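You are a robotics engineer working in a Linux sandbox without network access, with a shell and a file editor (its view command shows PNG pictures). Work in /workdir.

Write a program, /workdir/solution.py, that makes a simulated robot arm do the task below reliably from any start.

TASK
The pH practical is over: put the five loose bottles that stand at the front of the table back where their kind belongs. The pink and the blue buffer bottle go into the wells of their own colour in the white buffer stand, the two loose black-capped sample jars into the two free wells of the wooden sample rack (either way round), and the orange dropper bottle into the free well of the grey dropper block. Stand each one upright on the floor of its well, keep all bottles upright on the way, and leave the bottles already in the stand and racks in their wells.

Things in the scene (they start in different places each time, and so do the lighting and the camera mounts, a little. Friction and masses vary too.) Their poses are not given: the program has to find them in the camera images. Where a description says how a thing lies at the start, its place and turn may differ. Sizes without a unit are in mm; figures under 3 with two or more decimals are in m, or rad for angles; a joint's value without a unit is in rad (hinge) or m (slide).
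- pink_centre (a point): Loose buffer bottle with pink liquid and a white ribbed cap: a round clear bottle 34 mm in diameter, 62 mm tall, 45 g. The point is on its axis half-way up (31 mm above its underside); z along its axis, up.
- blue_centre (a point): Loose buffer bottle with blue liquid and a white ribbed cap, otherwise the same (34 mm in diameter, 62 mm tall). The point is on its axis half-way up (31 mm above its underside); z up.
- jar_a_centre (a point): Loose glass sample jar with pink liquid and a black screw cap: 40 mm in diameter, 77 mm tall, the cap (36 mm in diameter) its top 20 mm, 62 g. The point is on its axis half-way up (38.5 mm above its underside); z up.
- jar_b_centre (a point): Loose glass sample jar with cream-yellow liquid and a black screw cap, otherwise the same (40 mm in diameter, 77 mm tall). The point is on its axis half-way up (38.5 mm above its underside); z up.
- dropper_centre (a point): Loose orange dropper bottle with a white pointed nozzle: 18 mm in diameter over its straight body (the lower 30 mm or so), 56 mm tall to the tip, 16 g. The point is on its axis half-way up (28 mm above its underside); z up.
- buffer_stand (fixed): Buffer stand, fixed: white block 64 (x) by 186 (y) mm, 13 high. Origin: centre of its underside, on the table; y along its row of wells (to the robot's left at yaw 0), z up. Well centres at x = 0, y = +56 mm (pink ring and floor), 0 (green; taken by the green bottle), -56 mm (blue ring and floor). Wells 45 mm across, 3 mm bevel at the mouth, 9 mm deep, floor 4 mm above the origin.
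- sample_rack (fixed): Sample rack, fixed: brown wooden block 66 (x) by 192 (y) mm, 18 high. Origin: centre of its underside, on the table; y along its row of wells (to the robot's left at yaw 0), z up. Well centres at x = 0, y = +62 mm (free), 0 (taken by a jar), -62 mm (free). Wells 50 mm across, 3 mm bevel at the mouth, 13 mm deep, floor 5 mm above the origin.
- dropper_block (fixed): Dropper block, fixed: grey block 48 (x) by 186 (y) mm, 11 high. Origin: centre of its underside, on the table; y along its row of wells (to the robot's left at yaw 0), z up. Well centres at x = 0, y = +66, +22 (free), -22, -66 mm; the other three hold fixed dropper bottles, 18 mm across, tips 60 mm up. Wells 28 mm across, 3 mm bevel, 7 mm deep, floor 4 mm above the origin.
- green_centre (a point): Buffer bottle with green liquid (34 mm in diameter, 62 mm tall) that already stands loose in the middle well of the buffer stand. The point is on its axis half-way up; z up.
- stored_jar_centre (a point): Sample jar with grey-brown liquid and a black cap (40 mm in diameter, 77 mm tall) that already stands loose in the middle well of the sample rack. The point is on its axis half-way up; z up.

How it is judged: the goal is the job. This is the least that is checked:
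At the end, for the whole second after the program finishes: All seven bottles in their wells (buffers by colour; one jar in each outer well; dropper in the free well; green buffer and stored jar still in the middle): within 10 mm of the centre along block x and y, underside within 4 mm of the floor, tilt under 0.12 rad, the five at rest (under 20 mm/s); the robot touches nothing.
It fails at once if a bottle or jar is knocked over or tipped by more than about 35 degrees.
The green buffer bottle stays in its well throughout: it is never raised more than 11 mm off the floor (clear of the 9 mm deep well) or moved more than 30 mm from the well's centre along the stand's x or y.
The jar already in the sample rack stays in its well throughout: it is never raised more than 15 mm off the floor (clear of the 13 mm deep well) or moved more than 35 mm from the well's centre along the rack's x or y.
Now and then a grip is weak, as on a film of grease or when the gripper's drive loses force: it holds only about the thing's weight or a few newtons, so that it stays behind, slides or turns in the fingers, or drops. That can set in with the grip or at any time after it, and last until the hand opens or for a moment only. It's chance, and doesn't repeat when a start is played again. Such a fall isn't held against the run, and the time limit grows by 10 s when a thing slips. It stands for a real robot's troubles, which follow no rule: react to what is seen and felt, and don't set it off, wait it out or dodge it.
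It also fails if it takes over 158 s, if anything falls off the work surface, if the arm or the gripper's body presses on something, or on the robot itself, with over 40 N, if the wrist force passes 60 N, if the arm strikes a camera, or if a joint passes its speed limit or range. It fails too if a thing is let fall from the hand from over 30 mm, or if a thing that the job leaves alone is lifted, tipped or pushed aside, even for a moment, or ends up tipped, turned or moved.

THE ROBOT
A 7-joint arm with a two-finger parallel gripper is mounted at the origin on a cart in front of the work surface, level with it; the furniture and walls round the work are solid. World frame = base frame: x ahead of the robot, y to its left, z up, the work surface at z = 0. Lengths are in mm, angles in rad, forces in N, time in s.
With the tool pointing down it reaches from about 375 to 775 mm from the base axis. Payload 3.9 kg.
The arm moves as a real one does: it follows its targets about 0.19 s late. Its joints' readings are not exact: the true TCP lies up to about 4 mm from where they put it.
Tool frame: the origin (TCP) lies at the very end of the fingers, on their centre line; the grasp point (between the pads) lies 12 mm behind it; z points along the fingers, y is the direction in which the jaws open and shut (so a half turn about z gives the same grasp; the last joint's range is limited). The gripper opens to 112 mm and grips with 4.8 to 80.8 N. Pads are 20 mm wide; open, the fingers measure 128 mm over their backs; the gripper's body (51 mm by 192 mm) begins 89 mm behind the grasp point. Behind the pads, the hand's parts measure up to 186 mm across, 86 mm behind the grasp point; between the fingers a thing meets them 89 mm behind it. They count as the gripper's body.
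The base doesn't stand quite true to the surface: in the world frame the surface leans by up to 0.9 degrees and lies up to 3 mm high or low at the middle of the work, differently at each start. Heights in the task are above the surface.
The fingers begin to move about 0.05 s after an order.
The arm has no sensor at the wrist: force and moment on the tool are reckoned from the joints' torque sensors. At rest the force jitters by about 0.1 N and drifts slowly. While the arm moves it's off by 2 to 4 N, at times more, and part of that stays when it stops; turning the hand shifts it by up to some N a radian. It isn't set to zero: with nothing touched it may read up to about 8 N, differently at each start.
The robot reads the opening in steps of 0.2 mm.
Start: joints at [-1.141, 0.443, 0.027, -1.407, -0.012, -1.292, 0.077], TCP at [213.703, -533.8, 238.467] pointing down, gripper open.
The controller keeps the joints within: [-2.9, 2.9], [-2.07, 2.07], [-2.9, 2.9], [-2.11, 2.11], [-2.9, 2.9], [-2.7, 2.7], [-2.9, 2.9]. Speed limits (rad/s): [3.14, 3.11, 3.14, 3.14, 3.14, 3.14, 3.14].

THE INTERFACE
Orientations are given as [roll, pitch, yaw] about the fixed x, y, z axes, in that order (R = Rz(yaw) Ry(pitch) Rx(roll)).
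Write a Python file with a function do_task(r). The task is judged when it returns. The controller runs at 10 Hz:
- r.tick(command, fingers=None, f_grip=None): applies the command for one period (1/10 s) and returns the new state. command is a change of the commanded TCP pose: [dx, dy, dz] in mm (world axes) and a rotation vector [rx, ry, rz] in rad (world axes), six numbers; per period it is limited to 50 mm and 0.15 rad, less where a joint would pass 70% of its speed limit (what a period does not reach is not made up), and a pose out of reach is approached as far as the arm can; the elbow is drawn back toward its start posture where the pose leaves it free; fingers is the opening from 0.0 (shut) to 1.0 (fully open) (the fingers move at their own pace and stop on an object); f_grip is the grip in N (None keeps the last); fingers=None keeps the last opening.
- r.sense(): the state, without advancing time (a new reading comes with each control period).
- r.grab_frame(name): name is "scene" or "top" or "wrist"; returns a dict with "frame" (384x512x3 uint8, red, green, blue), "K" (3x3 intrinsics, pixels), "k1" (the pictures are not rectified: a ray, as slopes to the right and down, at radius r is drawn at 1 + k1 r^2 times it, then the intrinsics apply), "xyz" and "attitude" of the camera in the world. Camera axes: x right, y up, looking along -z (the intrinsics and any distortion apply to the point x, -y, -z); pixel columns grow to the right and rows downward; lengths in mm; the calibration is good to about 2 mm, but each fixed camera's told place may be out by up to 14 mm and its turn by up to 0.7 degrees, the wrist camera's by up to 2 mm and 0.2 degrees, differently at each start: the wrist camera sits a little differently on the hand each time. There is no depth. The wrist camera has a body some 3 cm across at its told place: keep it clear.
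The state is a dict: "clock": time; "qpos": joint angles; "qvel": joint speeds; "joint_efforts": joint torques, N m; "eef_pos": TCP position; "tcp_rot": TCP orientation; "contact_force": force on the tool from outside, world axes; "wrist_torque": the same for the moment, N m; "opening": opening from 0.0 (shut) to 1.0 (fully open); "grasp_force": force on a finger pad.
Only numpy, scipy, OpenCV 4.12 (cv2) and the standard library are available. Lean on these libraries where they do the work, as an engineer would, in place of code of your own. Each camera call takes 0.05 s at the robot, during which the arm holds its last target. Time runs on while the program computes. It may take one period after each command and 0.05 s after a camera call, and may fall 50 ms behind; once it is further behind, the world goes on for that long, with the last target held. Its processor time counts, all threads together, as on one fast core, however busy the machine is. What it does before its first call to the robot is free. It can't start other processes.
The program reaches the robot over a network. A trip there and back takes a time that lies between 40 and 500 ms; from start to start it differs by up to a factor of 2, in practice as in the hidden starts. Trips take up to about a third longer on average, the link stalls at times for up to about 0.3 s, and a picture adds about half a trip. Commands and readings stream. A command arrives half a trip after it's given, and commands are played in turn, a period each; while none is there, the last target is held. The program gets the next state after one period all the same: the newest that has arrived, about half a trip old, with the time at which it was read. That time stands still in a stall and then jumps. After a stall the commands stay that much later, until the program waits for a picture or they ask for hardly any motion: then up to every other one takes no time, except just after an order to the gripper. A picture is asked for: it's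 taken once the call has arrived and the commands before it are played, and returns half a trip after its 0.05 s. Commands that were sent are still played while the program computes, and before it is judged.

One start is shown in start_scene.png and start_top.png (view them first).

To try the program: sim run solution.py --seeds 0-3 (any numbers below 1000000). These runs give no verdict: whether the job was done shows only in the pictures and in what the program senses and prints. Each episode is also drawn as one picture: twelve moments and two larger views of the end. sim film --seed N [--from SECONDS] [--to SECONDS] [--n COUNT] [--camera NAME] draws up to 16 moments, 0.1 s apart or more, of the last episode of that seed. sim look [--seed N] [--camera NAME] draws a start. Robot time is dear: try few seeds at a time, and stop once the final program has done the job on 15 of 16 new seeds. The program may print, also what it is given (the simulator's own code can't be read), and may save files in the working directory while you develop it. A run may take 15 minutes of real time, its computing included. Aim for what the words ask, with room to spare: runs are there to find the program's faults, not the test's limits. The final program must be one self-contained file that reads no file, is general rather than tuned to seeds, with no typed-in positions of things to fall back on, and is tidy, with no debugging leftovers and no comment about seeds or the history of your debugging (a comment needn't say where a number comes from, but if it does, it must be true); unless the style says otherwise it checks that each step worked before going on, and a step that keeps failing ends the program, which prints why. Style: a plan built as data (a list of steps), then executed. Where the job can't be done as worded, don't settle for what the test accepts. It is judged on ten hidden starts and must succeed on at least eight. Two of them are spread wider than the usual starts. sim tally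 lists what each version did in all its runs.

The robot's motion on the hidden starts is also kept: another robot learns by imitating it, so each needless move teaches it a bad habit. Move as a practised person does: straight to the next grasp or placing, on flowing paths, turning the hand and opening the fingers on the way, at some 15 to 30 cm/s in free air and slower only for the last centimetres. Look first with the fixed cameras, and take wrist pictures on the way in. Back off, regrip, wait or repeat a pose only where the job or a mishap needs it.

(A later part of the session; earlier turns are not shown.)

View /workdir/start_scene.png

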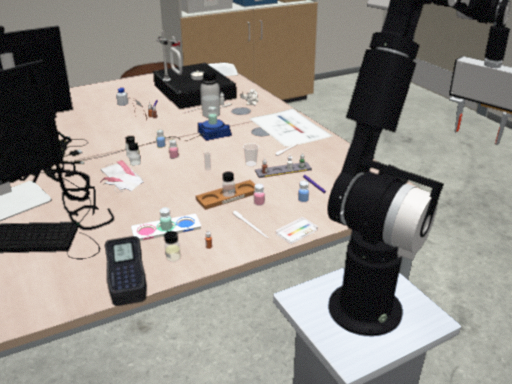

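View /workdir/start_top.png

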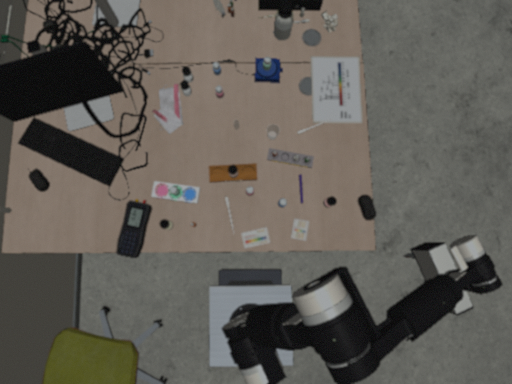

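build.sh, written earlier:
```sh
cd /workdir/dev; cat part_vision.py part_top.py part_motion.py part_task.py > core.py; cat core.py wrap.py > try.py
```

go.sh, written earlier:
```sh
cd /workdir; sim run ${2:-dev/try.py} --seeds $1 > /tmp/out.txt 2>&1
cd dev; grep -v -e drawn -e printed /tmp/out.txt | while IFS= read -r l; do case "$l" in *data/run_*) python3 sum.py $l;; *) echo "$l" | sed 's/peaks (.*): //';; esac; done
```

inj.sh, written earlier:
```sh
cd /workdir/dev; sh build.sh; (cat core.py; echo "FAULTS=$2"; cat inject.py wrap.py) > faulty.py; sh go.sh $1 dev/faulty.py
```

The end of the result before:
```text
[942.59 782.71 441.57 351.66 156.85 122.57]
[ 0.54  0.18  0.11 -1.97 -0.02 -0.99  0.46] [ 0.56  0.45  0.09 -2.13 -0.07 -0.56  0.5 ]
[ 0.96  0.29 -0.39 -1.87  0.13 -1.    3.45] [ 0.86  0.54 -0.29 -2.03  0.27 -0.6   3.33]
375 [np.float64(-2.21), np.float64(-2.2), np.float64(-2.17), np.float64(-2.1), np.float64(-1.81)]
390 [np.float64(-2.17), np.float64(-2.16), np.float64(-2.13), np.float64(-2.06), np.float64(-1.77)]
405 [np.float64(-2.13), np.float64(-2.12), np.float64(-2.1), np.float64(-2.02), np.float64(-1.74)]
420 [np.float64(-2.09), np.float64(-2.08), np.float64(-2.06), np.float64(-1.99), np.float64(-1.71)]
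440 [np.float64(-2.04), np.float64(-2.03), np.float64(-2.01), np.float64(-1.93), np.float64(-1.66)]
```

```bash
cd /workdir/dev; wc -l part_*.py; cat part_motion.py part_task.py
```

```bash
cd /workdir/dev; cat part_vision.py; cat build.sh go.sh inj.sh
```

```bash
cd /workdir/dev; cat part_top.py; cat wrap.py sum.py; cat t6.py
```

```text
  174 part_motion.py
  798 part_task.py
  120 part_top.py
  427 part_vision.py
 1519 total


# ---------------------------------------------------------------- motion

PERIOD = 0.1
FULL_OPENING = 112.0
FREE_SPEED = 290.0
GENTLE_SPEED = 70.0         # at lift-off, and at the spot where a wrist picture is taken
ACCELERATION = 800.0
TURN_RATE = 1.1
INNER_RADIUS = 420.0        # paths keep this far from the base axis


class Mishap(Exception):
    """A step did not work out; the rest of the job is planned again."""


class GiveUp(Exception):
    """The job cannot be finished."""


def rounded_path(points, blends):
    """Closely spaced points along a polyline whose corners are rounded over `blends`."""
    path = [points[0]]
    for k, blend in enumerate(blends, 1):
        corner, back, ahead = points[k], path[-1] - points[k], points[k + 1] - points[k]
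        share = 1.0 if k == len(blends) else 0.5
        start = corner + unit(back) * min(blend, np.linalg.norm(back))
        end = corner + unit(ahead) * min(blend, share * np.linalg.norm(ahead))
        t = np.linspace(0, 1, 40)[:, None]
        path.extend((1 - t) ** 2 * start + 2 * t * (1 - t) * corner + t ** 2 * end)
    path = np.array(path + [points[-1]])
    run = np.r_[0, np.cumsum(np.linalg.norm(np.diff(path, axis=0), axis=1))]
    even = np.linspace(0, run[-1], int(run[-1]) + 3)
    return np.stack([np.interp(even, run, column) for column in path.T], 1)


def pace(path, start_speed, end_speed, top_speed, gentle_start):
    """The time at which each point of an evenly spaced path is passed."""
    steps = np.diff(path, axis=0)
    ds = max(np.linalg.norm(steps, axis=1).mean(), 1e-3)
    curvature = np.linalg.norm(np.diff(unit(steps), axis=0), axis=1) / ds
    limit = np.r_[start_speed ** 2, np.minimum(top_speed ** 2, ACCELERATION / (curvature + 1e-9)), end_speed ** 2]
    gentle = ds * np.arange(len(path)) < gentle_start
    limit[gentle] = np.minimum(limit[gentle], GENTLE_SPEED ** 2)
    gain = 2 * ACCELERATION * ds * np.arange(len(path))
    limit = np.minimum.accumulate(limit - gain) + gain
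    braking = 0.6 * gain
    speed = np.sqrt(np.maximum(np.minimum.accumulate((limit + braking)[::-1])[::-1] - braking, 1.0))
    return np.r_[0, np.cumsum(2 * ds / (speed[1:] + speed[:-1]))]


JOINT_AXES = np.array([[0, 0, 1], [0, 1, 0], [0, 0, 1], [0, -1, 0], [0, 0, 1], [0, -1, 0], [0, 0, 1]], float)
JOINT_LIMITS = np.array([2.9, 2.07, 2.9, 2.11, 2.9, 2.7, 2.9])
# From each joint to the next, fitted to the robot's joint and TCP readings.
LINKS = np.array([[0, 76.4, 276.6], [0, 0, 465.6], [0, -68.7, 0], [0, 0, 386.9],
                  [0, -46.3, 0], [0, 0, 351.4], [0, 0, 0]])


def kinematics(joints):
    """The TCP pose and its Jacobian (rows of turn scaled by 300 mm)."""
    frame, origins, axes = Pose(np.zeros(3)), [], []
    for axis, rotation, link in zip(JOINT_AXES, turn(JOINT_AXES * joints[:, None]), LINKS):
        origins.append(frame.p)
        axes.append(frame.R @ axis)
        frame = frame @ Pose(rotation @ link, rotation)
    jacobian = np.c_[np.cross(axes, frame.p - np.array(origins)), 300 * np.array(axes)].T
    return Pose(frame.p, frame.R * [-1, -1, 1]), jacobian


def joints_after(joints, poses):
    """The joints after moving through `poses`, or None if that comes near a limit or singularity."""
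    for goal in poses:
        start = kinematics(joints)[0]
        swing = turn_between(start.R, goal.R)
        for u in np.r_[np.linspace(0, 1, 15)[1:], 1]:
            pose, jacobian = kinematics(joints)
            error = np.r_[start.p + u * (goal.p - start.p) - pose.p,
                          300 * turn_between(pose.R, turn(u * swing) @ start.R)]
            change, _, _, strengths = np.linalg.lstsq(jacobian, error, rcond=None)
            joints = joints + change
            if strengths[-1] < 40 or (np.abs(joints) > JOINT_LIMITS - 0.03).any():
                return None
    return joints


class Arm:
    """The robot, with the pose it has been told to take (`target`) kept alongside its state."""

    def __init__(self, robot):
        self.robot = robot
        self.state = robot.sense()
        self.target = self.pose
        self.speed = 0.0
        self.mount = self.pose.inverse() @ Camera(robot.grab_frame("wrist")).pose

    @property
    def pose(self):
        return Pose(np.array(self.state["eef_pos"], float), euler(self.state["tcp_rot"]))

    @property
    def opening(self):
        return self.state["opening"] * FULL_OPENING

    @property
    def lift_force(self):
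        return self.state["contact_force"][2]

    @property
    def pad_force(self):
        return self.state["grasp_force"]

    def step(self, pose=None, opening=None, grip=None):
        """One control period: go to `pose` (or stay) and pass on any order to the fingers."""
        pose = pose or self.target
        command = np.r_[pose.p - self.target.p, turn_between(self.target.R, pose.R)]
        fingers = None if opening is None else float(np.clip(opening / FULL_OPENING, 0, 1))
        self.state = self.robot.tick(command.tolist(), fingers=fingers, f_grip=grip)
        self.target, self.speed = pose, np.linalg.norm(command[:3]) / PERIOD

    def move(self, points, blends=(), R=None, end_speed=0.0, top_speed=FREE_SPEED, gentle_start=0.0,
             clear_height=-np.inf, opening=None, watch=None):
        """Follow a rounded path through `points`, calling `watch` after each period.

        The hand turns to `R` and the fingers go to `opening` once it is above `clear_height`.
        """
        start = self.target
        path = rounded_path([start.p, *points], blends)
        times = pace(path, self.speed, end_speed, top_speed, gentle_start)
        clear = np.argmax(path[:-1, 2] >= clear_height)
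        swing = turn_between(start.R, start.R if R is None else R)
        stretch = max(1.0, 1.5 * np.linalg.norm(swing) / TURN_RATE / (times[-1] - times[clear]))
        times[clear:] = times[clear] + stretch * (times[clear:] - times[clear])
        count = max(1, int(np.ceil(times[-1] / PERIOD - 0.3)))
        for t in np.linspace(0, times[-1], count + 1)[1:]:
            u = np.clip((t - times[clear]) / (times[-1] - times[clear]), 0, 1)
            place = np.array([np.interp(t, times, column) for column in path.T])
            self.step(Pose(place, turn(swing * u * u * (3 - 2 * u)) @ start.R), opening if u > 0 else None)
            if u > 0:
                opening = None
            if watch:
                watch()
        self.speed = end_speed

    def wait_until(self, condition, periods=20):
        for _ in range(periods):
            if condition():
                return True
            self.step()
        return condition()

    def arrive(self, sideways=3.0, vertical=3.0):
        """Let the arm catch up with its target, and make up for what it has fallen short."""
        def there():
            error = self.pose.p - self.target.p
            return (np.hypot(*error[:2]) < sideways and abs(error[2]) < vertical
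                    and np.linalg.norm(turn_between(self.pose.R, self.target.R)) < 0.04)

        if not self.wait_until(there):
            goal, self.target = self.target, self.pose
            self.move([goal.p], R=goal.R, top_speed=GENTLE_SPEED)
            if not self.wait_until(there):
                raise Mishap("the arm does not reach its target")

    def back_off(self):
        """Take the target back to the height at which the arm really is."""
        height = self.pose.p[2]
        while self.target.p[2] < height:
            self.step(Pose(at_height(self.target.p, min(height, self.target.p[2] + 25)), self.target.R))

    def look(self):
        shot = self.robot.grab_frame("wrist")
        self.state = self.robot.sense()
        return WristView(shot, self.mount, self.opening)


# ---------------------------------------------------------------- what is known of the table

TRAVEL_HEIGHT = 130.0       # of the fingertips, hand empty
SWING_HEIGHT = 170.0        # of the fingertips, while the hand tilts
SEARCH_HEIGHT = 300.0
TALLEST = 82.0              # a jar in its well
APPROACH_GAP = 14.0         # between each pad and the bottle on the way down
RELEASE_GAP = 4.5
GRIP_FORCE = 14.0
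WEAK_GRIP = 12.0            # pad force, in weights of the bottle, too little for slippery pads
FALLEN = 0.15               # tilt from which a bottle has to be stood up first
MAX_TRIES = 4


@dataclass(eq=False)
class Holder:
    name: str
    shape: HolderShape
    pose: Pose
    measured: bool = False      # by the wrist camera

    def well(self, y):
        return self.pose.apply([0, y, self.shape.floor])

    def distance(self, points):
        """How far points are, sideways, from the block; negative over it."""
        return (np.abs(self.pose.local(points)[:, :2]) - [self.shape.width / 2, self.shape.length / 2]).max(1)

    @property
    def edge_points(self):
        return self.pose.apply(holder_outline(self.shape, 1e4 * UP)[0])


@dataclass(eq=False)
class Bottle:
    name: str
    colour: str                 # of its body
    holder: Holder
    wells: tuple                # y of the wells it may go into
    pose: Pose                  # of its underside, where it was last seen
    stored_in: float = None     # y of the well it stands in
    in_hand: Pose = None        # its pose in the hand's frame while it is held
    measured: bool = False      # by the wrist camera
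    lost: bool = False

    @property
    def shape(self):
        return self.holder.shape.bottle

    @property
    def outline(self):
        return partial(bottle_outline, self.shape)

    @property
    def middle(self):
        return self.pose.apply(self.shape.height / 2 * UP)


class Table:
    """The holders, the bottles, the clutter and the lie of the surface."""

    def __init__(self, view):
        self.holders = []
        for name, shape in HOLDERS.items():
            pose = view.claim_holder(name)
            if pose is None:
                raise GiveUp(f"the {name} is not in the top picture")
            self.holders.append(Holder(name, shape, pose))
        stand, rack, block = self.holders
        self.bottles = [Bottle("green bottle", "green", stand, (0,), Pose(stand.well(0)), stored_in=0),
                        Bottle("stored jar", "tinted", rack, (0,), Pose(rack.well(0)), stored_in=0)]
        for holder, kinds in ((rack, (("first jar", "tinted", (62, -62)), ("second jar", "tinted", (62, -62)))),
                              (stand, (("pink bottle", "pink", (56,)), ("blue bottle", "blue", (-56,)))),
                              (block, (("dropper", "brown", (22,)),))):
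            places = view.claim_bottles(holder.shape.bottle, len(kinds))
            for (name, colour, wells), place in itertools.zip_longest(kinds, places):
                pose = Pose(holder.pose.p if place is None else place)
                self.bottles.append(Bottle(name, colour, holder, wells, pose, lost=place is None))
        self.clutter = view.clutter()
        self.levels = np.empty((0, 3))      # measured points of the surface
        self.fixes = 0                      # things measured by the wrist camera

    def level(self, point):
        """Height of the surface under a point, and its uncertainty."""
        def terms(p):       # of a plane, each scaled by the size it may be expected to have
            return np.array([3.0, 0.009 * (p[0] - 550), 0.009 * p[1]])

        rows = np.array([terms(p) for p in self.levels]).reshape(-1, 3)
        covariance = np.linalg.inv(rows.T @ rows + np.eye(3))
        plane = covariance @ rows.T @ self.levels[:, 2]
        return terms(point) @ plane, np.sqrt(terms(point) @ covariance @ terms(point) + 1.0)

    def above(self, point, height):
        return at_height(point, self.level(point)[0] + height)

    def search_reach(self, thing):
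        """How far a thing may be from where it is thought to be."""
        return 18 if thing.measured else 26 if self.fixes else 44

    def record(self, thing, pose):
        """Take over a wrist measurement; things known only from the top picture shift with it."""
        if not thing.measured:
            self.fixes += 1
            shift = (pose.p - thing.pose.p) * [1, 1, 0] / min(self.fixes, 2)
            for other in self.holders + self.bottles:
                if not other.measured:
                    other.pose = Pose(other.pose.p + shift, other.pose.R)
            self.clutter = [(points + shift[:2], height) for points, height in self.clutter]
        thing.pose, thing.measured = pose, True
        for bottle in self.bottles:
            if bottle.holder is thing and bottle.stored_in is not None:
                bottle.pose, bottle.measured = Pose(thing.well(bottle.stored_in)), True

    def others(self, bottle):
        """(shape, pose) of all bottles but one, as far as their places are known."""
        known = [(other.shape, other.pose) for other in self.bottles if other is not bottle and not other.lost]
        return known + [(holder.shape.bottle, Pose(holder.well(y)))
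                        for holder in self.holders for y in holder.shape.fixed]

    def free_wells(self, bottle):
        return [y for y in bottle.wells
                if not any(other.holder is bottle.holder and other.stored_in == y for other in self.bottles)]

    def well_holding(self, bottle, pose):
        """The free well of the bottle's in which it would stand properly at `pose`, if any."""
        for y in self.free_wells(bottle):
            error = pose.p - bottle.holder.well(y)
            if np.hypot(*error[:2]) < 8 and abs(error[2]) < 6 and pose.tilt < 0.11:
                return y
        return None


class Obstacles:
    """Tells how much room the hand has among the things on the table."""

    def __init__(self, table):
        self.table = table
        solids = table.clutter + [(holder.edge_points[:, :2], holder.shape.height) for holder in table.holders]
        self.solids = [(cKDTree(points), height) for points, height in solids if len(points)]

    def room(self, hands, spheres, bottles, lenience=0.0):
        """For each hand pose, the least gap between its (x, y, z, radius) spheres and anything.

        Gaps to things other than `bottles` count larger by `lenience`.
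        """
        centres, radii = np.array([hand.apply(spheres[:, :3]) for hand in hands]), spheres[:, 3]
        xy, z = centres[..., :2], centres[..., 2]
        level = self.table.level(centres[:, 0].mean(0))[0]
        gaps = [np.hypot(tree.query(xy, distance_upper_bound=100)[0], np.maximum(z - level - height, 0)) + lenience
                for tree, height in self.solids]
        for shape, pose in bottles:
            for point in pose.apply(np.outer([0.25, 0.8], shape.height * UP)):
                gaps.append(np.hypot(np.maximum(np.linalg.norm(xy - point[:2], axis=-1) - shape.radius, 0),
                                     np.maximum(z - point[2] - shape.radius, 0)))
        return (np.min(gaps, axis=0) - radii).min(1)
< truncated lines 337-682 >
...n go straight down to it."""
        arm = self.arm
        corner = at_height(goal, max(min(lined_up_at, arm.target.p[2]), goal[2] + 0.5))
        baseline = arm.lift_force

        def guard():
            if arm.lift_force - baseline > 12:
                arm.back_off()
                raise Mishap("the hand ran into something on the way down")
            if watch:
                watch()

        arm.move([corner, goal], [14], R, end_speed, top_speed=190, opening=opening, watch=guard)

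    def _lower(self, bottle, goal, R, lined_up_at, spare):
        """Lower the held bottle, which should stand with the TCP at `goal`, until it is felt to.

        Returns how far above `goal` it stopped; it goes on for at most `spare` below it.
        """
        arm = self.arm
        self._descend(goal + 3.5 * UP, lined_up_at, R, 20, watch=partial(self._check_hold, bottle))
        LOG("creep", goal)
        baseline = arm.lift_force

        def touching():
            self._check_hold(bottle)
            return arm.lift_force - baseline > 4.5

        for depth in goal[2] - np.arange(1.0, spare + 0.1, 2.0):
            while arm.target.p[2] > depth and not touching():
                arm.step(Pose(at_height(goal, max(arm.target.p[2] - 1.3, depth)), R))
            arm.wait_until(lambda: touching() or arm.pose.p[2] < arm.target.p[2] + 1.5, 8)
            if touching() or abs(arm.pad_force - GRIP_FORCE) > 4:       # a weak grip passes on no force
                break
        LOG("down", arm.pose.p - goal, arm.target.p - goal, arm.lift_force - baseline)
        return arm.pose.p[2] - goal[2]

    def _close(self, bottle):
        """Close the fingers and check the width and the force of the grip."""
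        arm, shape = self.arm, bottle.shape
        arm.step(opening=0.0, grip=GRIP_FORCE)

        def holding():
            return arm.pad_force > WEAK_GRIP * shape.weight and -5 < arm.opening - 2 * shape.radius < 3

        arm.wait_until(lambda: arm.pad_force > 0.3 or arm.opening < shape.radius)
        if not arm.wait_until(holding, 3):
            report = f"the fingers stopped at {arm.opening:.0f} mm with {arm.pad_force:.0f} N"
            self._open(bottle, APPROACH_GAP)
            raise Mishap(report)
        bottle.in_hand = arm.pose.inverse() @ bottle.pose
        bottle.in_hand.p[1] = 0.0
        self.grip_width = arm.opening
        LOG("grasp", bottle.name, arm.opening, bottle.in_hand.p, arm.pose.p - arm.target.p)

    def _open(self, bottle, gap):
        arm = self.arm
        arm.step(opening=2 * (bottle.shape.radius + gap))
        bottle.in_hand = None
        if not arm.wait_until(lambda: arm.opening > 2 * bottle.shape.radius + gap):
            raise GiveUp("the fingers do not open")

    def _parted_with(self, bottle):
        """Note that a bottle has left the hand: unless that was over its old place, it is lost."""
        bottle.in_hand = None
        if np.hypot(*(self.arm.pose.p - bottle.pose.p)[:2]) > 15:
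            bottle.pose, bottle.lost = Pose(self.table.above(self.arm.pose.p, 0)), True

    def _check_hold(self, bottle):
        if self.arm.opening < 2 * bottle.shape.cap_radius - 5:
            self._parted_with(bottle)
            raise Mishap("it slipped out of the fingers")

    def _watch_lift(self, bottle, start):
        """While lifting from `start`: if the grip goes weak at lift-off, put the bottle back."""
        arm = self.arm
        self._check_hold(bottle)
        just_lifted = np.linalg.norm(arm.target.p - start) < 25 and start[2] < self.table.above(start, 50)[2]
        if just_lifted and arm.pad_force < WEAK_GRIP * bottle.shape.weight:
            arm.speed = 0.0
            arm.move([start])
            arm.step()
            arm.arrive(vertical=2.0)
            self._open(bottle, RELEASE_GAP)
            self._parted_with(bottle)
            raise Mishap("the grip went weak, so it was put back")

    def approach(self, step):
        """Go over the bottle and measure where it stands."""
        arm, table, bottle = self.arm, self.table, step.bottle
        opening = 2 * (bottle.shape.radius + APPROACH_GAP)
        offset = arm.target.p - bottle.pose.p
        between_fingers = (np.hypot(*offset[:2]) < 6 and offset[2] < 45 and arm.target.tilt > 3.1
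                           and arm.opening > 2 * bottle.shape.radius)
        if not between_fingers:
            self._travel(bottle.pose.p, TRAVEL_HEIGHT, hand_down(step.yaw),
                         opening if table.fixes else None)
        view = arm.look()
        view.hide_hand(between_fingers)
        fit = fit_standing(view, table, bottle)
        centre = fit.pose @ Pose(bottle.shape.height / 2 * UP)
        kin = [other for other in table.bottles if other.shape is bottle.shape and other.stored_in is None]
        alike = {other: likeness(view, other, centre)[0] for other in [bottle] + kin}
        seen = max(alike, key=lambda other: alike[other] + 0.15 * (other is bottle))
        LOG("approach", bottle.name, bottle.pose.p, [round(float(v), 2) for v in alike.values()], view=view, fit=fit, shape=bottle.shape)
        if fit.count < 40 or fit.support < (0.5 if alike[seen] > 0.2 else 0.75):
            bottle.lost = True
            raise Mishap("it is not seen where it was expected")
        table.record(bottle, Pose(fit.pose.p))
        if seen is not bottle:
            bottle.pose, bottle.measured, seen.pose, seen.measured = seen.pose, seen.measured, bottle.pose, True
            raise Mishap(f"this is the {seen.name}")

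    def grasp(self, step):
        """Go down round the bottle and close on its body."""
        base, shape = step.bottle.pose.p, step.bottle.shape
        self._descend(base + shape.grip_height * UP, base[2] + shape.height + 25,
                      opening=2 * (shape.radius + APPROACH_GAP))
        self.arm.arrive(vertical=8.0)
        self._close(step.bottle)

    def _carry_height(self, bottle, goal):
        """Fingertip height at which the held bottle clears what stands near its way."""
        here = self.arm.target.p[:2]
        way = np.linspace(here, goal[:2], 30)
        tops = [shape.height + 5 for shape, pose in self.table.others(bottle)
                if np.linalg.norm(way - pose.p[:2], axis=1).min() < 110]
        return max(tops + [60]) + 32 + bottle.in_hand.p[2]

    def carry(self, step):
        """Take the bottle over its well; measure the holder and how the bottle sits in the hand."""
        arm, table, bottle, holder = self.arm, self.table, step.bottle, step.bottle.holder
        well, R = holder.well(step.well), hand_down(step.yaw)
        height = self._carry_height(bottle, well)
        self._travel(well, height, R, gentle_start=8.0, watch=partial(self._watch_lift, bottle, arm.target.p))
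        for second_look in (False, True):
            if second_look:
                self._travel(holder.pose.p - 55 * R[:, 0], height + 25, R, look=False,
                             watch=partial(self._check_hold, bottle))
            view = arm.look()
            self._check_hold(bottle)
            undisturbed = self.grip_width is not None and abs(arm.opening - self.grip_width) < 0.7
            held = fit_held(view, bottle, table.level(bottle.pose.p)[1] if undisturbed else 6.0)
            LOG("held", bottle.name, bottle.in_hand.p, (view.hand.inverse() @ held.pose).p, view=view, fit=held, shape=bottle.shape)
            if held.support > 0.45:
                bottle.in_hand = view.hand.inverse() @ held.pose
            if measure_holder(view, table, holder, bottle):
                return
        raise Mishap(f"the {holder.name} is not seen where it was expected")

    def set_down(self, step):
        """Lower the bottle into the well, turning the hand if the bottle has turned in it."""
        arm, bottle = self.arm, step.bottle
        self.grip_width = None
        R = arm.target.R
        axis = R @ bottle.in_hand.R[:, 2]
        if axis[2] < np.cos(0.06):
            R = turn(unit(np.cross(axis, UP)) * np.arccos(axis[2])) @ R
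            arm.move([arm.target.p], R=R, watch=partial(self._check_hold, bottle))
        goal = bottle.holder.well(step.well) - R @ bottle.in_hand.p
        early = self._lower(bottle, goal, R, goal[2] + bottle.shape.height + 10, 5.0)
        if early > bottle.holder.shape.height - bottle.holder.shape.floor - 1:
            arm.back_off()
            raise Mishap(f"it met something {early:.0f} mm above the floor of its well")

    def release(self, step):
        """Open the fingers and see that the bottle stands in its well."""
        bottle = step.bottle
        self._open(bottle, RELEASE_GAP)
        view = self.arm.look()
        fit = fit_in_well(*close_up(view, bottle.shape), bottle.holder.well(step.well))
        LOG("stands", bottle.name, fit.pose.p - bottle.holder.well(step.well), view=view, fit=fit, shape=bottle.shape)
        bottle.pose = Pose(bottle.holder.well(step.well))
        if fit.support < 0.45 or self.table.well_holding(bottle, fit.pose) != step.well:
            bottle.lost = True
            raise Mishap("it is not seen to stand in its well")
        bottle.stored_in = step.well

    def _look_down_on(self, place, height):
        """A picture from rest, with a place in the middle of the view and the fingers out of it."""
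        arm = self.arm
        bearing = np.arctan2(place[1], place[0])
        R = hand_down(np.clip(jaws_yaw(arm.target.R), bearing - 1.8, bearing + 1.8))
        spot = at_height(place, 0) - 20 * R[:, 0]
        spot *= np.clip(np.linalg.norm(spot), INNER_RADIUS, 720) / np.linalg.norm(spot)
        self._travel(spot, height, R, FULL_OPENING, look=False)
        arm.arrive(10, 10)
        return arm.look()

    def _check_stored(self, view):
        """A falling bottle may have struck others: those missing from their wells count as lost."""
        for holder in self.table.holders:
            if not holder.measured and view.in_view(holder.edge_points[None]).mean() > 0.5:
                measure_holder(view, self.table, holder)
        view.hide_hand()
        for bottle in self.table.bottles:
            ends = bottle.pose.apply(np.outer([0, 1], bottle.shape.height * UP))
            if bottle.stored_in is not None and bottle.holder.measured and view.in_view(ends[None]).all():
                fit = fit_in_well(view, bottle.shape, bottle.holder.well(bottle.stored_in))
                LOG("stored", bottle.name, view=view, fit=fit, shape=bottle.shape)
                if fit.support < 0.4:
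                    bottle.stored_in, bottle.lost = None, True

    def find(self, step):
        """Search from high up, first where the bottle was last known to be; then measure it closely."""
        table, bottle = self.table, step.bottle
        sweep = [np.array([560 * np.cos(a), 560 * np.sin(a), 0]) for a in (-0.55, 0, 0.55)]
        for place in [bottle.pose.p] + sorted(sweep, key=lambda spot: np.linalg.norm(spot - bottle.pose.p)):
            view = self._look_down_on(place, SEARCH_HEIGHT)
            self._check_stored(view)
            fit = fit_anywhere(view, table, bottle, place, 300, 4.0)
            LOG("far", bottle.name, view=view, fit=fit, shape=bottle.shape)
            if fit and self._examine(bottle, fit.pose.apply(bottle.shape.height / 2 * UP)):
                return
        raise Mishap("it is nowhere to be seen")

    def _examine(self, bottle, place):
        """Measure from close by how a bottle stands or lies; False if it is not there."""
        view = self._look_down_on(place, TRAVEL_HEIGHT + 10)
        fit = fit_anywhere(view, self.table, bottle, place, 45, 2.0)
        LOG("near", bottle.name, view=view, fit=fit, shape=bottle.shape)
        if fit:
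            bottle.pose = fit.pose if fit.pose.tilt > FALLEN else Pose(fit.pose.p)
            bottle.stored_in = self.table.well_holding(bottle, fit.pose)
            bottle.measured, bottle.lost = True, False
        return fit is not None

    def seize(self, step):
        """Grasp a fallen bottle across its body."""
        arm, bottle = self.arm, step.bottle
        bottle.lost = True          # should this fail, it is looked at afresh
        self._travel(step.hand.p, SWING_HEIGHT, step.hand.R, 2 * (bottle.shape.radius + 8), look=False)
        arm.arrive(5, 10)
        self._descend(step.hand.p, arm.target.p[2])
        arm.arrive(2, 2)
        self._close(bottle)

    def put_down(self, step):
        """Turn the seized bottle in the air, put it on the table and see how it rests."""
        arm, bottle = self.arm, step.bottle
        rest = step.hand @ bottle.in_hand
        try:
            start = arm.target.p
            arm.move([self.table.above(start, SWING_HEIGHT - 40)], gentle_start=8.0,
                     watch=partial(self._watch_lift, bottle, start))
            self._travel(step.hand.p, SWING_HEIGHT, step.hand.R, look=False, watch=partial(self._check_hold, bottle))
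            arm.arrive(5, 10)
            bottle.pose = rest
            self._lower(bottle, step.hand.p + 2 * UP, step.hand.R, arm.target.p[2], 9.0)
        finally:
            if bottle.in_hand is not None:
                self._open(bottle, APPROACH_GAP)
        arm.move([self.table.above(arm.target.p, SWING_HEIGHT - 30)])
        if not self._examine(bottle, bottle.middle):
            raise Mishap("it is not seen where it was put")

    def withdraw(self):
        """Lift the empty hand clear of everything."""
        arm = self.arm
        clear = self.table.above(arm.target.p, TALLEST + 30)
        if arm.target.p[2] < clear[2] and not any(bottle.in_hand for bottle in self.table.bottles):
            arm.move([clear])
            arm.wait_until(lambda: arm.pose.p[2] > clear[2] - 20)


def execute(arm, table):
    """Plan and carry out steps until every bottle is stored."""
    worker, failures, rescues = Worker(arm, table), Counter(), Counter()
    try:
        while any(bottle.stored_in is None for bottle in table.bottles):
            for step in make_plan(table, arm):
                rescues[step.bottle] += step.action == "seize"
                if rescues[step.bottle] > MAX_TRIES + 1:
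                    raise GiveUp(f"the {step.bottle.name} keeps falling over")
                try:
                    getattr(worker, step.action)(step)
                except Mishap as mishap:
                    report = f"{step.action} ({step.bottle.name}): {mishap}"
                    failures[step.action, step.bottle] += 1
                    if failures[step.action, step.bottle] >= MAX_TRIES:
                        raise GiveUp(f"{report}; this step has failed {MAX_TRIES} times") from mishap
                    print(report)
                    arm.speed = 0.0
                    break
    finally:
        worker.withdraw()


def do_task(r):
    try:
        arm = Arm(r)
        execute(arm, Table(TopView(r.grab_frame("top"))))
    except GiveUp as reason:
        print(f"Stopped: {reason}.")
    else:
        print("All bottles stand in their wells.")
```

```text
"""Put the five loose bottles of the pH practical back into their wells.

The top camera gives a rough map, from which a plan (a list of steps) is built. On the way in
to each grasp and each well, one wrist picture is fitted with the thing's known outline.
Every step is checked; after a mishap the rest of the job is planned again.
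Lengths are in mm, angles in rad, forces in N, times in s.
"""
import copy
import itertools
from collections import Counter
from dataclasses import dataclass, field, replace
from functools import partial

import cv2
import numpy as np
from scipy import ndimage
from scipy.optimize import least_squares
from scipy.spatial import cKDTree
from scipy.spatial.transform import Rotation

cv2.setNumThreads(1)

UP = np.array([0.0, 0.0, 1.0])


# ---------------------------------------------------------------- the things

@dataclass(frozen=True)
class BottleShape:
    """A solid of revolution; heights are above its underside."""
    radius: float
    height: float
    cap_radius: float
    cap_colour: str
    weight: float
    grip_height: float      # where the fingertips go
    cylinders: tuple        # (bottom, top, radius) of the coloured part of the body and of the cap
    rims: tuple             # (height, radius) of the circles that show as edges


@dataclass(frozen=True)
class HolderShape:
    width: float
    length: float
    height: float
    floor: float
    well_radius: float
    mouth_radius: float     # outer edge of the bevel or of the coloured ring
    wells: tuple            # y of all its wells
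    fixed: tuple            # y of those with a bottle fixed in them
    bottle: BottleShape


BUFFER = BottleShape(17, 62, 13.5, "grey", 0.44, 22, ((4, 33.5, 16.1), (49.4, 61, 13.3)),
                     ((4, 16.2), (33.5, 16.1), (49.4, 13.6), (61, 13.2)))
JAR = BottleShape(20, 77, 18, "black", 0.61, 30, ((2, 29.5, 18.2), (59.4, 76, 17.7)),
                  ((2, 19.2), (29.5, 18), (59.4, 17.9), (76, 17.6)))
JAR_LID = replace(JAR, cylinders=JAR.cylinders[1:], rims=JAR.rims[2:])
DROPPER = BottleShape(9, 56, 6.5, "grey", 0.16, 16, ((0, 27.7, 9.3), (34.4, 44, 6.5)),
                      ((0, 9.4), (27.7, 9.3), (34.4, 6.7), (44, 6.3)))
HOLDERS = {
    "stand": HolderShape(64, 186, 13, 4, 22.5, 28, (56, 0, -56), (), BUFFER),
    "rack": HolderShape(66, 192, 18, 5, 25, 28, (62, 0, -62), (), JAR),
    "block": HolderShape(48, 186, 11, 4, 14, 17, (66, 22, -22, -66), (66, -22, -66), DROPPER),
}


# ---------------------------------------------------------------- geometry

@dataclass
class Pose:
    p: np.ndarray
    R: np.ndarray = field(default_factory=lambda: np.eye(3))

    def apply(self, points):
        return np.asarray(points, float) @ self.R.T + self.p

    def local(self, points):
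        return (np.asarray(points, float) - self.p) @ self.R

    def __matmul__(self, other):
        return Pose(self.apply(other.p), self.R @ other.R)

    def inverse(self):
        return Pose(-self.p @ self.R, self.R.T)

    @property
    def yaw(self):
        return np.arctan2(self.R[1, 0], self.R[0, 0])

    @property
    def tilt(self):
        return np.arccos(np.clip(self.R[2, 2], -1, 1))


def turn(vector):
    return Rotation.from_rotvec(vector).as_matrix()


def turn_between(start, end):
    """The rotation vector, in world axes, that takes one orientation to another."""
    return Rotation.from_matrix(end @ start.T).as_rotvec()


def euler(angles):
    return Rotation.from_euler("xyz", angles).as_matrix()


def hand_down(yaw):
    return euler([np.pi, 0, yaw])


def jaws_yaw(R):
    """The yaw at which a hand pointing down has its jaws the same way as at `R`."""
    return np.arctan2(R[0, 1], -R[1, 1])


def at_height(point, z):
    return np.array([point[0], point[1], z], float)


def unit(vectors):
    return vectors / np.maximum(np.linalg.norm(vectors, axis=-1, keepdims=True), 1e-9)


class Camera:
    """One picture with its calibration."""

    def __init__(self, shot):
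        self.image = np.asarray(shot["frame"], np.float32)
        self.K, self.k1 = np.asarray(shot["K"]), shot["k1"]
        self.pose = Pose(np.asarray(shot["xyz"], float), euler(shot["attitude"]) * [1, -1, -1])

    def project(self, points):
        local = self.pose.local(points)
        ray = local[..., :2] / np.maximum(local[..., 2:], 1.0)
        radius2 = np.minimum((ray * ray).sum(-1, keepdims=True), 1.5)
        return ray * (1 + self.k1 * radius2) * np.diag(self.K)[:2] + self.K[:2, 2]


def sample(image, pixels, border=cv2.BORDER_CONSTANT):
    """Bilinear samples of an image at a 2-D array of pixel positions."""
    return cv2.remap(image, pixels.astype(np.float32), None, cv2.INTER_LINEAR, borderMode=border)


def colour_cues(ratio):
    """How dark, white, pink... colours are, from 0 to 1, given their ratio to the table's."""
    r, g, b = np.moveaxis(np.log(ratio).astype(np.float32), -1, 0)
    light = (r + g + b) / 3
    tint = np.hypot((r - b) / 0.08, (r - g) / 0.06)
    cues = {"dark": -light / 0.6,
            "black": np.minimum(-light / 0.4 - 1, 1.3 - (r - b) / 0.2),
            "white": np.minimum(g / 0.15, b / 0.22),
            "grey": np.minimum.reduce([(b - r) / 0.1, (0.6 - b + r) / 0.15, (light + 0.9) / 0.3, (0.1 + g - r) / 0.1]),
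            "pink": np.minimum((r - g) / 0.2, (b - g + 0.1) / 0.1),
            "blue": np.minimum((b - r - 0.22) / 0.15, (b - g - 0.08) / 0.08),
            "green": np.minimum((g - r - 0.1) / 0.15, (g - b + 0.1) / 0.1),
            "brown": (r - b) / 0.3,
            "tinted": np.minimum(tint - 0.4, (light + 0.7) / 0.2),
            "other": np.hypot(light / 0.12, tint) - 0.3}
    return {name: np.clip(cue, 0, 1) for name, cue in cues.items()}


# ---------------------------------------------------------------- outlines

def circle(y, z, radius, spacing=3.0):
    """Points and tangents of a level circle about (0, y, z)."""
    a = np.linspace(0, 2 * np.pi, max(28, int(2 * np.pi * radius / spacing)), endpoint=False)
    return (np.c_[radius * np.cos(a), y + radius * np.sin(a), np.full_like(a, z)],
            np.c_[-np.sin(a), np.cos(a), np.zeros_like(a)])


def line(start, end, spacing=4.0):
    start, end = np.array(start, float), np.array(end, float)
    count = max(2, int(np.linalg.norm(end - start) / spacing))
    return np.linspace(start, end, count + 2)[1:-1], np.tile(unit(end - start), (count, 1))


def join(curves):
    return tuple(np.vstack(part) for part in zip(*curves))


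def behind(cylinders, points, eye):
    """Whether the line from each point to `eye` passes through one of the upright cylinders."""
    rays = eye - points
    rays[np.abs(rays[:, 2]) < 1e-6, 2] = 1e-6
    nearest = -(points[:, :2] * rays[:, :2]).sum(1) / (rays[:, :2] ** 2).sum(1)
    hidden = np.zeros(len(points), bool)
    for bottom, top, radius in cylinders:
        span = (np.array([[bottom + 0.5], [top - 0.5]]) - points[:, 2]) / rays[:, 2]
        enter, leave = np.maximum(np.sort(span, axis=0), 0)
        closest = points[:, :2] + np.clip(nearest, enter, leave)[:, None] * rays[:, :2]
        hidden |= (leave > enter) & (np.hypot(*closest.T) < radius - 0.5)
    return hidden


def bottle_outline(shape, eye, origin=0.0):
    """Edge points and tangents of a bottle that show from `eye`.

    All are in the bottle's frame, which starts `origin` above its underside.
    """
    eye = eye + origin * UP
    curves = [circle(0, z, radius, 2.5) for z, radius in shape.rims]
    if shape.cap_colour == "black" and eye[2] > shape.height:       # its near rim is black on black
        points, tangents = curves.pop()
        far = unit(points[:, :2]) @ eye[:2] < shape.cap_radius
        curves.append((points[far], tangents[far]))
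    distance, bearing = np.hypot(*eye[:2]), np.arctan2(eye[1], eye[0])
    for bottom, top, radius in shape.cylinders:
        if distance > 1.5 * radius:
            steepness = np.linalg.norm(eye) / distance
            for side in (-1, 1):
                a = bearing + side * np.arccos(radius / distance)
                x, y = radius * np.cos(a), radius * np.sin(a)
                curves.append(line((x, y, bottom), (x, y, top), 2.5 * steepness))
    points, tangents = join(curves)
    shown = ~behind(shape.cylinders, points, eye)
    return points[shown] - origin * UP, tangents[shown]


def bottle_patches(shape, eye, origin=0.0):
    """Points that show from `eye` on a bottle's body, on its cap, and just round it."""
    def skin(bottom, top, radius):
        a = np.arange(10) * np.pi / 5
        return np.vstack([np.c_[r * np.cos(a + z), r * np.sin(a + z), np.full_like(a, z)] for z, r in
                          [(bottom, 0.5 * radius), (top, 0.4 * radius), (top, 0.8 * radius),
                           *((z, radius) for z in np.linspace(bottom, top, 5)[1:-1])]])

    eye = eye + origin * UP
    body, cap = (points[~behind(shape.cylinders, points, eye)] for points in (skin(*part) for part in shape.cylinders))
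    whole = [(-2, shape.height + 2, shape.radius + 1.5)]
    halo = np.vstack([skin(-7, shape.height + 7, shape.radius + 6), skin(-6, shape.height + 6, shape.radius + 5)])
    halo = halo[~behind(whole, halo + 0.5 * (halo - eye), eye)]
    return [points[::max(1, len(points) // 16)] - origin * UP for points in (body, cap, halo)]


def holder_outline(shape, eye):
    """Edge points and tangents of a holder that show from `eye`, all in the holder's frame."""
    curves = []
    corners = np.array([[1, 1], [-1, 1], [-1, -1], [1, -1]]) * [shape.width / 2, shape.length / 2]
    for a, b in zip(corners, np.roll(corners, -1, axis=0)):
        curves.append(line((*a, shape.height), (*b, shape.height)))
        middle = (a + b) / 2
        if (eye[:2] - middle) @ unit(middle) > 0.1 * eye[2]:
            curves.append(line((*a, 0), (*b, 0)))
    for y in shape.wells:
        curves.append(circle(y, shape.height, shape.mouth_radius))
        points, tangents = circle(y, shape.floor, shape.well_radius)
        rise = (shape.height - 3 - shape.floor) / (eye[2] - shape.floor)
        sight = points + rise * (eye - points)
        hidden = np.hypot(sight[:, 0], sight[:, 1] - y) > shape.well_radius
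        points[hidden, 2] = shape.height - 3      # there the bevel's inner edge shows instead
        curves.append((points, tangents))
    return join(curves)


# ---------------------------------------------------------------- wrist pictures

@dataclass
class Fit:
    pose: Pose
    points: np.ndarray      # the outline's points that are in view, in its own frame
    on_edge: np.ndarray     # whether each lies on an edge
    sigma: np.ndarray       # standard deviation of x, y, z

    @property
    def count(self):
        return len(self.points)

    @property
    def support(self):
        return self.on_edge.sum() / max(self.count, 1)


class WristView(Camera):
    """A wrist picture in which outlines are searched for and fitted."""

    def __init__(self, shot, mount, opening):
        super().__init__(shot)
        self.hand = self.pose @ mount.inverse()
        self.opening = opening
        self._find_edges(self.image)
        self.clear = np.zeros(self.image.shape[:2], np.uint8)
        self.hide_hand()
        self.table_colour = np.median(self.image[::6, ::6][self.clear[::6, ::6] > 0], axis=0) + 1

    def _find_edges(self, image):
        self.smooth = cv2.GaussianBlur(image, (0, 0), 0.7)
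        gx, gy = (cv2.Sobel(self.smooth, -1, *d, scale=1 / 8) for d in ((1, 0), (0, 1)))
        add = np.ones((1, 3), np.float32)
        xx, xy, yy = (cv2.transform(product, add) for product in (gx * gx, gx * gy, gy * gy))
        # Edge direction as (cos 2a, sin 2a), fading where the contrast is no more than noise.
        norm = xx + yy + 25
        self.directions = cv2.GaussianBlur(cv2.merge([(xx - yy) / norm, 2 * xy / norm]), (0, 0), 1.2)

    def cue(self, colour):
        """One colour cue over the whole picture."""
        return colour_cues((self.smooth + 1) / self.table_colour)[colour]

    def lid_only(self):
        """This view with no edges but those of things as dark as the lid between the fingers.

        It goes by red, in which the pads and the wood are bright.
        """
        between = self.hand.apply(shifts_within(16, 2.0) - 25 * UP)
        black = np.quantile(sample(self.smooth, self.project(between)[None])[..., 0], 0.2)
        view = copy.copy(self)
        view._find_edges(cv2.merge([2 * np.clip(self.smooth[..., 0] - black, 16, 40)] * 3))
        return view

    def hide_hand(self, between_fingers=False):
        """Start a new mask of what is in view; between the fingers, only their near faces hide."""
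        self.clear[4:-4, 4:-4] = 1
        self._hide_box((-30, 26), (-110, 110), (-125, -106))
        across = (9 if between_fingers else -11, 11)
        for side in (-1, 1):
            inner = side * (self.opening / 2 - 1)
            self._hide_box(across, (inner, inner + side * 13), (-36, 2))
            self._hide_box(across, (inner, inner + side * 18), (-100, -34))
            self._hide_box(across, (inner, inner + side * 55), (-100, -67))

    def _hide(self, points):
        hull = cv2.convexHull(self.project(points).round().astype(np.int32))
        cv2.fillConvexPoly(self.clear, hull, 0)

    def _hide_box(self, *ranges):
        self._hide(self.hand.apply(list(itertools.product(*ranges))))

    def hide_bottle(self, shape, pose, margin):
        rings = [circle(0, z, radius + margin)[0] for z, radius in
                 ((0, shape.radius), (0.6 * shape.height, shape.radius), (shape.height, shape.cap_radius))]
        self._hide(pose.apply(np.vstack(rings)))

    def _draw(self, outline, pose):
        """World points, pixels and picture normals of an outline at a pose."""
        points, tangents = outline(pose.local(self.pose.p))
        world = pose.apply(points)
        pixels = self.project(world)
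        along = unit(self.project(pose.apply(points + tangents)) - pixels)
        return world, pixels, np.c_[along[:, 1], -along[:, 0]]

    def in_view(self, points):
        """Whether each of a 2-D array of points shows in the picture."""
        return sample(self.clear, self.project(points)) > 0

    def on_edges(self, outline, pose, shifts):
        """How well an outline at `pose` lies on edges when moved by each of `shifts`."""
        world, _, normals = self._draw(outline, pose)
        every = max(1, len(world) // 110)
        world, (nx, ny) = world[::every], normals[::every].T
        pixels = self.project(world + shifts[:, None])
        shown = sample(self.clear, pixels)
        seen = sample(self.directions, pixels) * shown[..., None]
        agreement = seen[..., 0] @ (nx * nx - ny * ny) + seen[..., 1] @ (2 * nx * ny)
        return agreement / (shown.sum(1) + 0.3 * len(world))

    def search(self, outline, poses, shifts):
        """The pose, of all `poses` moved by all `shifts`, that lies best on the edges."""
        scores = np.array([self.on_edges(outline, pose, shifts) for pose in poses])
        which, shift = np.unravel_index(scores.argmax(), scores.shape)
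        return Pose(poses[which].p + shifts[shift], poses[which].R)

    def colours(self, points):
        """The colour cues at a 2-D array of points, and whether each point shows."""
        pixels = self.project(points)
        return colour_cues((sample(self.smooth, pixels) + 1) / self.table_colour), sample(self.clear, pixels) > 0

    def patch(self, points, pose, shifts=np.zeros((1, 3))):
        """The mean colour cues over the points of a patch at `pose`, for each of `shifts`."""
        if not len(points):
            points = 1e4 * UP[None]
        cues, shown = self.colours(pose.apply(points) + shifts[:, None])
        return {name: (cue * shown).sum(1) / (shown.sum(1) + 1.5) for name, cue in cues.items()}

    def _edges(self, pixels, normals, reach):
        """Offset along each normal of the nearest strong edge, and whether there is one."""
        steps = np.arange(-reach - 1, reach + 1.1, 0.5)
        profile = sample(self.smooth, pixels[:, None] + normals[:, None] * steps[:, None])
        slope = np.linalg.norm(profile[:, 2:] - profile[:, :-2], axis=2)
        before, peak, after = slope[:, :-2], slope[:, 1:-1], slope[:, 2:]
        steps = steps[2:-2]
        merit = peak * ((peak >= before) & (peak > after)) * np.exp(-(steps / reach) ** 2)
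        pick = np.arange(len(pixels)), merit.argmax(1)
        bend = np.minimum(before[pick] - 2 * peak[pick] + after[pick], -1e-6)
        offsets = steps[pick[1]] + np.clip(0.25 * (before[pick] - after[pick]) / bend, -0.25, 0.25)
        return offsets, merit[pick] > 3.0

    def refine(self, outline, pose, expected, spread, axes=np.eye(3)):
        """Least-squares fit of an outline to the edges, starting from `pose`.

        `spread` says how far the pose may be expected to differ from `expected`: three
        standard deviations of place and three of turn, along the columns of `axes`.
        """
        spread = np.asarray(spread, float)
        for reach in (3.5, 2.5, 1.5):
            world, pixels, normals = self._draw(outline, pose)
            shown = sample(self.clear, pixels[None])[0] > 0
            if shown.sum() < 15:
                return Fit(pose, np.empty((0, 3)), np.empty(0, bool), spread[:3])
            world, pixels, normals = world[shown], pixels[shown], normals[shown]
            offsets, found = self._edges(pixels, normals, reach)
            moves = [*(0.1 * axes.T), *(np.cross(axis, world - pose.p) for axis in 0.001 * axes.T)]
            slopes = np.stack([((self.project(world + move) - pixels) * normals).sum(1) for move in moves], 1)
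            slopes *= spread / ([0.1] * 3 + [0.001] * 3)
            astray = np.r_[(pose.p - expected.p) @ axes, turn_between(expected.R, pose.R) @ axes]
            matrix = np.vstack([slopes[found], np.eye(6)])
            wanted = np.r_[offsets[found], -astray / spread]

            def loss(z):        # robust for the edges, plain for the expectation
                robust = np.arange(len(z)) < len(z) - 6
                grow = np.where(robust, 1 + z / 0.4, 1)
                return np.array([np.where(robust, 0.4 * np.log(grow), z), 1 / grow, 0 * z])

            change = least_squares(lambda v: matrix @ v - wanted, np.zeros(6), lambda v: matrix,
                                   loss=loss, max_nfev=8).x
            on_edge = found & (np.abs(slopes @ change - offsets) < 1.0)
            points, change = pose.local(world), change * spread
            pose = Pose(pose.p + axes @ change[:3], turn(axes @ change[3:]) @ pose.R)
        covariance = np.linalg.inv(slopes[on_edge].T @ slopes[on_edge] + np.eye(6))
        return Fit(pose, points, on_edge, (np.sqrt(np.diag(covariance)) * spread)[:3])


def shifts_within(reach, step):
    """A level grid of shifts of at most `reach`."""
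    axis = np.arange(-(reach // step), reach // step + 1) * step
    grid = np.stack(np.meshgrid(axis, axis, [0.0]), -1).reshape(-1, 3)
    return grid[np.linalg.norm(grid, axis=1) <= reach]
cd /workdir/dev; cat part_vision.py part_top.py part_motion.py part_task.py > core.py; cat core.py wrap.py > try.py
cd /workdir; sim run ${2:-dev/try.py} --seeds $1 > /tmp/out.txt 2>&1
cd dev; grep -v -e drawn -e printed /tmp/out.txt | while IFS= read -r l; do case "$l" in *data/run_*) python3 sum.py $l;; *) echo "$l" | sed 's/peaks (.*): //';; esac; done
cd /workdir/dev; sh build.sh; (cat core.py; echo "FAULTS=$2"; cat inject.py wrap.py) > faulty.py; sh go.sh $1 dev/faulty.py
```

```text


# ---------------------------------------------------------------- the top picture

CELL = 3.0
GRID = np.stack(np.meshgrid(np.arange(260, 850, CELL), np.arange(-570, 570, CELL), indexing="ij"), -1)
GRID_RADIUS = np.linalg.norm(GRID, axis=-1)
FLAT = 12.0                 # assumed height of pens, cards and the like
HOLDER_YAWS = np.arange(-0.7, 0.71, 0.1)


def window(reach, yaw=0.0):
    """Coordinates of the cells of a filter kernel, in a frame turned by `yaw`."""
    axis = np.arange(-(reach // CELL), reach // CELL + 1) * CELL
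    x, y = np.meshgrid(axis, axis, indexing="ij")
    return np.cos(yaw) * x + np.sin(yaw) * y, np.cos(yaw) * y - np.sin(yaw) * x


def mean_over(mask):
    return (mask / mask.sum()).astype(np.float32)


def holder_kernels(name, yaw):
    """Filters, by cue, whose summed response peaks on the named holder."""
    x, y = window(125, yaw)
    shape = HOLDERS[name]
    outside = np.maximum(abs(x) - shape.width / 2, abs(y) - shape.length / 2)
    slab = mean_over(outside < 0) - mean_over((outside > 3) & (outside < 18))

    def spot(centre, radius):
        return mean_over(np.hypot(x, y - centre) < radius)

    if name == "stand":
        return {"other": 0.5 * slab, "pink": 0.5 * spot(56, 26), "blue": 0.5 * spot(-56, 26)}
    if name == "block":
        return {"other": slab, "brown": 0.3 * spot(66, 14), "green": 0.3 * spot(-66, 14)}
    return {"brown": slab}


HOLDER_KERNELS = {name: [holder_kernels(name, yaw) for yaw in HOLDER_YAWS] for name in HOLDERS}


class TopView(Camera):
    """The top picture laid on the table plane, as maps of colour relative to the table's."""

    def __init__(self, shot):
        super().__init__(shot)
        pixels = self.project(np.dstack([GRID, np.zeros(GRID.shape[:2])]))
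        plan = cv2.GaussianBlur(sample(self.image, pixels, cv2.BORDER_REPLICATE), (0, 0), 0.6) + 1
        u, v = np.moveaxis((GRID - GRID.mean((0, 1))) / 500, -1, 0)
        basis = np.stack([np.ones_like(u), u, v, u * u, u * v, v * v], -1)
        terms, colours = basis[::4, ::4].reshape(-1, 6), plan[::4, ::4].reshape(-1, 3)
        table = np.median(colours, axis=0)
        for tolerance in (0.12, 0.06, 0.04):
            error = np.abs(colours / table - 1).max(1)
            bare = error <= max(tolerance, np.quantile(error, 0.2))
            weights = np.linalg.lstsq(terms[bare], colours[bare], rcond=None)[0]
            table = terms @ weights
        ratio = plan / np.maximum(basis @ weights, 1)
        self.cues = colour_cues(ratio)
        self.pinkness = np.log(ratio) @ [1.5, -1, -0.5]
        self.unclaimed = GRID_RADIUS < 840

    def _filter(self, cue, kernel):
        return cv2.filter2D(self.cues[cue], -1, kernel, borderType=cv2.BORDER_REPLICATE)

    def _ring(self, cue, inner, outer):
        radius = np.hypot(*window(outer))
        return self._filter(cue, mean_over((radius >= inner) & (radius < outer)))

    def _under(self, cell, height):
        """The table point under something `height` up that is drawn at `cell`."""
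        eye = self.pose.p
        return at_height(eye[:2] + (GRID[cell] - eye[:2]) * (1 - height / eye[2]), 0)

    def claim_holder(self, name):
        """The pose of a holder, or None; its area is left out of later searches."""
        shape = HOLDERS[name]
        scores = self.unclaimed * np.stack([sum(self._filter(*item) for item in kernels.items())
                                            for kernels in HOLDER_KERNELS[name]])
        if scores.max() < 0.4:
            return None
        k, i, j = np.unravel_index(scores.argmax(), scores.shape)
        yaw = HOLDER_YAWS[k]
        if 0 < k < len(HOLDER_YAWS) - 1:
            before, peak, after = scores[k - 1:k + 2, max(i - 1, 0):i + 2, max(j - 1, 0):j + 2].max((1, 2))
            yaw += 0.05 * (before - after) / min(before - 2 * peak + after, -1e-6)
        inside = np.abs((GRID - GRID[i, j]) @ turn(yaw * UP)[:2, :2]) < [shape.width / 2 + 10, shape.length / 2 + 10]
        self.unclaimed &= ~inside.all(-1)
        return Pose(self._under((i, j), shape.height), turn(yaw * UP))

    def claim_bottles(self, shape, count):
        """Places of up to `count` bottles of a shape, the pinkest first."""
        ring = self._ring
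        if shape is JAR:
            height, scores = 70, ring("dark", 0, 16) - 1.5 * ring("dark", 27, 35)
        elif shape is BUFFER:
            height, scores = 60, ring("white", 0, 10) - 1.5 * ring("white", 19, 27) - 0.5 * ring("other", 32, 37)
        else:
            height = 25
            scores = np.minimum(ring("other", 0, 11), 4 * ring("brown", 0, 11)) - 2 * ring("other", 23, 31)
        at_front = np.clip((790 - GRID_RADIUS) / 120, 0, 1) * (GRID_RADIUS > 340)
        scores = scores * self.unclaimed * at_front
        found = []
        while len(found) < count and scores.max() > 0.08:
            cell = np.unravel_index(scores.argmax(), scores.shape)
            distance = np.linalg.norm(GRID - GRID[cell], axis=-1)
            found.append((self._under(cell, height), self.pinkness[distance < 28].mean()))
            scores = scores * (distance > 40)
            self.unclaimed &= distance > shape.radius + 22
        return [place for place, _ in sorted(found, key=lambda item: -item[1])]

    def clutter(self):
        """(points, assumed height) of the things that have not been claimed."""
        covered = (self.cues["other"] > 0.9) & self.unclaimed
        dark = ndimage.binary_fill_holes(np.pad(self.cues["dark"] > 0.7, 1))[1:-1, 1:-1] & covered
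        wider_than_a_lid = ndimage.binary_erosion(dark, np.ones((13, 13)))
        bulky = ndimage.binary_dilation(wider_than_a_lid, np.ones((3, 3)), iterations=12, mask=dark)
        kinds = ((covered, FLAT), (bulky, 45.0), (covered & (GRID_RADIUS > 760), 80.0))
        return [(GRID[::2, ::2][mask[::2, ::2]], height) for mask, height in kinds]

# ---- development wrapper
import pickle as _pk, time as _tm, traceback as _tb
_REC=dict(ticks=[],events=[],shots=[])
np.set_printoptions(precision=1,suppress=True,linewidth=200)
def LOG(tag,*a,view=None,fit=None,shape=None):
    e=dict(tag=tag,a=a,tick=len(_REC['ticks']),shot=len(_REC['shots'])-1,t=_REC.get('t'))
    if tag in('far','near') and fit is None: e['a']=a+('NONE',)
    if fit is not None:
        e.update(p=fit.pose.p,R=fit.pose.R,support=fit.support,count=fit.count,sigma=fit.sigma,shape=[k for k,v in dict(BUFFER=BUFFER,JAR=JAR,DROPPER=DROPPER,**HOLDERS).items() if v is shape][0],hand=(view.hand.p,view.hand.R))
    _REC['events'].append(e)
class _R:
    def __init__(s,r): s.r=r
    def sense(s): return s.r.sense()
    def tick(s,c,fingers=None,f_grip=None):
        st=s.r.tick(c,fingers=fingers,f_grip=f_grip);_REC['ticks'].append((c,fingers,st));_REC['t']=st['clock'];return st
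    def grab_frame(s,n):
        f=s.r.grab_frame(n);_REC['shots'].append((n,f,s.r.sense(),len(_REC['ticks'])));return f
_do=do_task
def do_task(r):
    _REC['s0']=r.sense()
    try: _do(_R(r))
    except BaseException: _tb.print_exc(file=__import__('sys').stdout)
    n='/workdir/dev/data/run_%d.pkl'%(_tm.time_ns()//1000);_pk.dump(_REC,open(n,'wb'));print(n)
from show import *
for a in sys.argv[1:]:
    D=load(a);print('==',a)
    g=np.array([t[2]['grasp_force'] for t in D['ticks']]);op=np.array([t[2]['opening']*112 for t in D['ticks']]);F=np.array([t[2]['contact_force'][2] for t in D['ticks']])
    row='';t0=0
    for e in D['events']:
        t=e['tag'];A=e['a'];tl=lambda:Pose(e['p'],e['R']).tilt
        if t=='approach': row+='\n%-6.6s t%4.1f err%s s%.2f'%(A[0],e['t'],(e['p']-A[1])[:2].round(),e['support'])+' c%.1f'%A[2][0]
        elif t=='grasp': t0=e['tick'];row+=' w%.1f'%A[1]
        elif t=='held': row+=' held%s tl%.2f s%.2f'%(A[2]-A[1],tl(),e['support'])
        elif t=='holder': row+=' H%s s%.2f'%(e['p']-A[1],e['support'])
        elif t=='down': row+=' dn%s F%.0f gmin%.1f dw%.1f'%(A[0],F[e['tick']-1:e['tick']+5].max()-np.median(F[e['tick']-9:e['tick']-3]),g[t0:e['tick']].min(),np.ptp(op[t0:e['tick']]))
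        elif t=='stands': row+=' st%s tl%.2f s%.2f'%(A[1],tl(),e['support'])
        elif t=='parts': row+='(%d/%d)'%tuple(A[0])
        elif t not in('creep','anywhere'): row+=' <%s@%d%s>'%(t,e['tick'],' s%.2f tl%.2f'%(e['support'],tl()) if 'p' in e else '')
    print(row[1:])
from show import *
import show
# all recorded holder pictures, refitted from the true and from shifted guesses
def L(tag,*a,**k):
    if tag=='parts': last[:]=a
show.LOG=L;last=[];rows=[];bad=[]
for f in sorted(glob.glob('data/run_*'))[1:]:
    D=load(f);s=D['s0'];mount=Pose(s['eef_pos'],euler(s['tcp_rot'])).inverse()@Camera(D['shots'][0][1]).pose
    T0=Table(TopView(D['shots'][1][1]))
    for k,e in enumerate(D['events']):
        if e['tag']=='holder' and D['events'][k-1]['tag']=='held':
            sh=D['shots'][e['shot']];v=WristView(sh[1],mount,sh[2]['opening']*112);h0=D['events'][k-1]
            for off in([0,0,0],[14,-12,0],[-14,12,0],[-12,-14,0],[45,0,0],[0,45,0]):
                T=copy.deepcopy(T0);H=[h for h in T.holders if h.name==e['shape']][0];T.record(H,Pose(e['p']+off,H.pose.R));H.measured=False
                B=[b for b in T.bottles if b.holder is H][-1];B.in_hand=v.hand.inverse()@Pose(h0['p']);ok=measure_holder(v,T,H,B);err=np.linalg.norm((H.pose.p-e['p'])[:2])
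                if off==[0,0,0]: rows.append((max(last[0]),f[-10:-4],e['shape'],last[0],last[1],ok,round(err,1)))
                elif ok and err>2.5 or not ok and max(off)<40: bad.append((f[-10:-4],e['shape'],off,last[0],last[1],ok,round(err,1)))
print(len(rows));[print(*r[1:]) for r in sorted(rows,key=lambda r:r[0])[:8]];print('bad');[print(*b) for b in bad]
```

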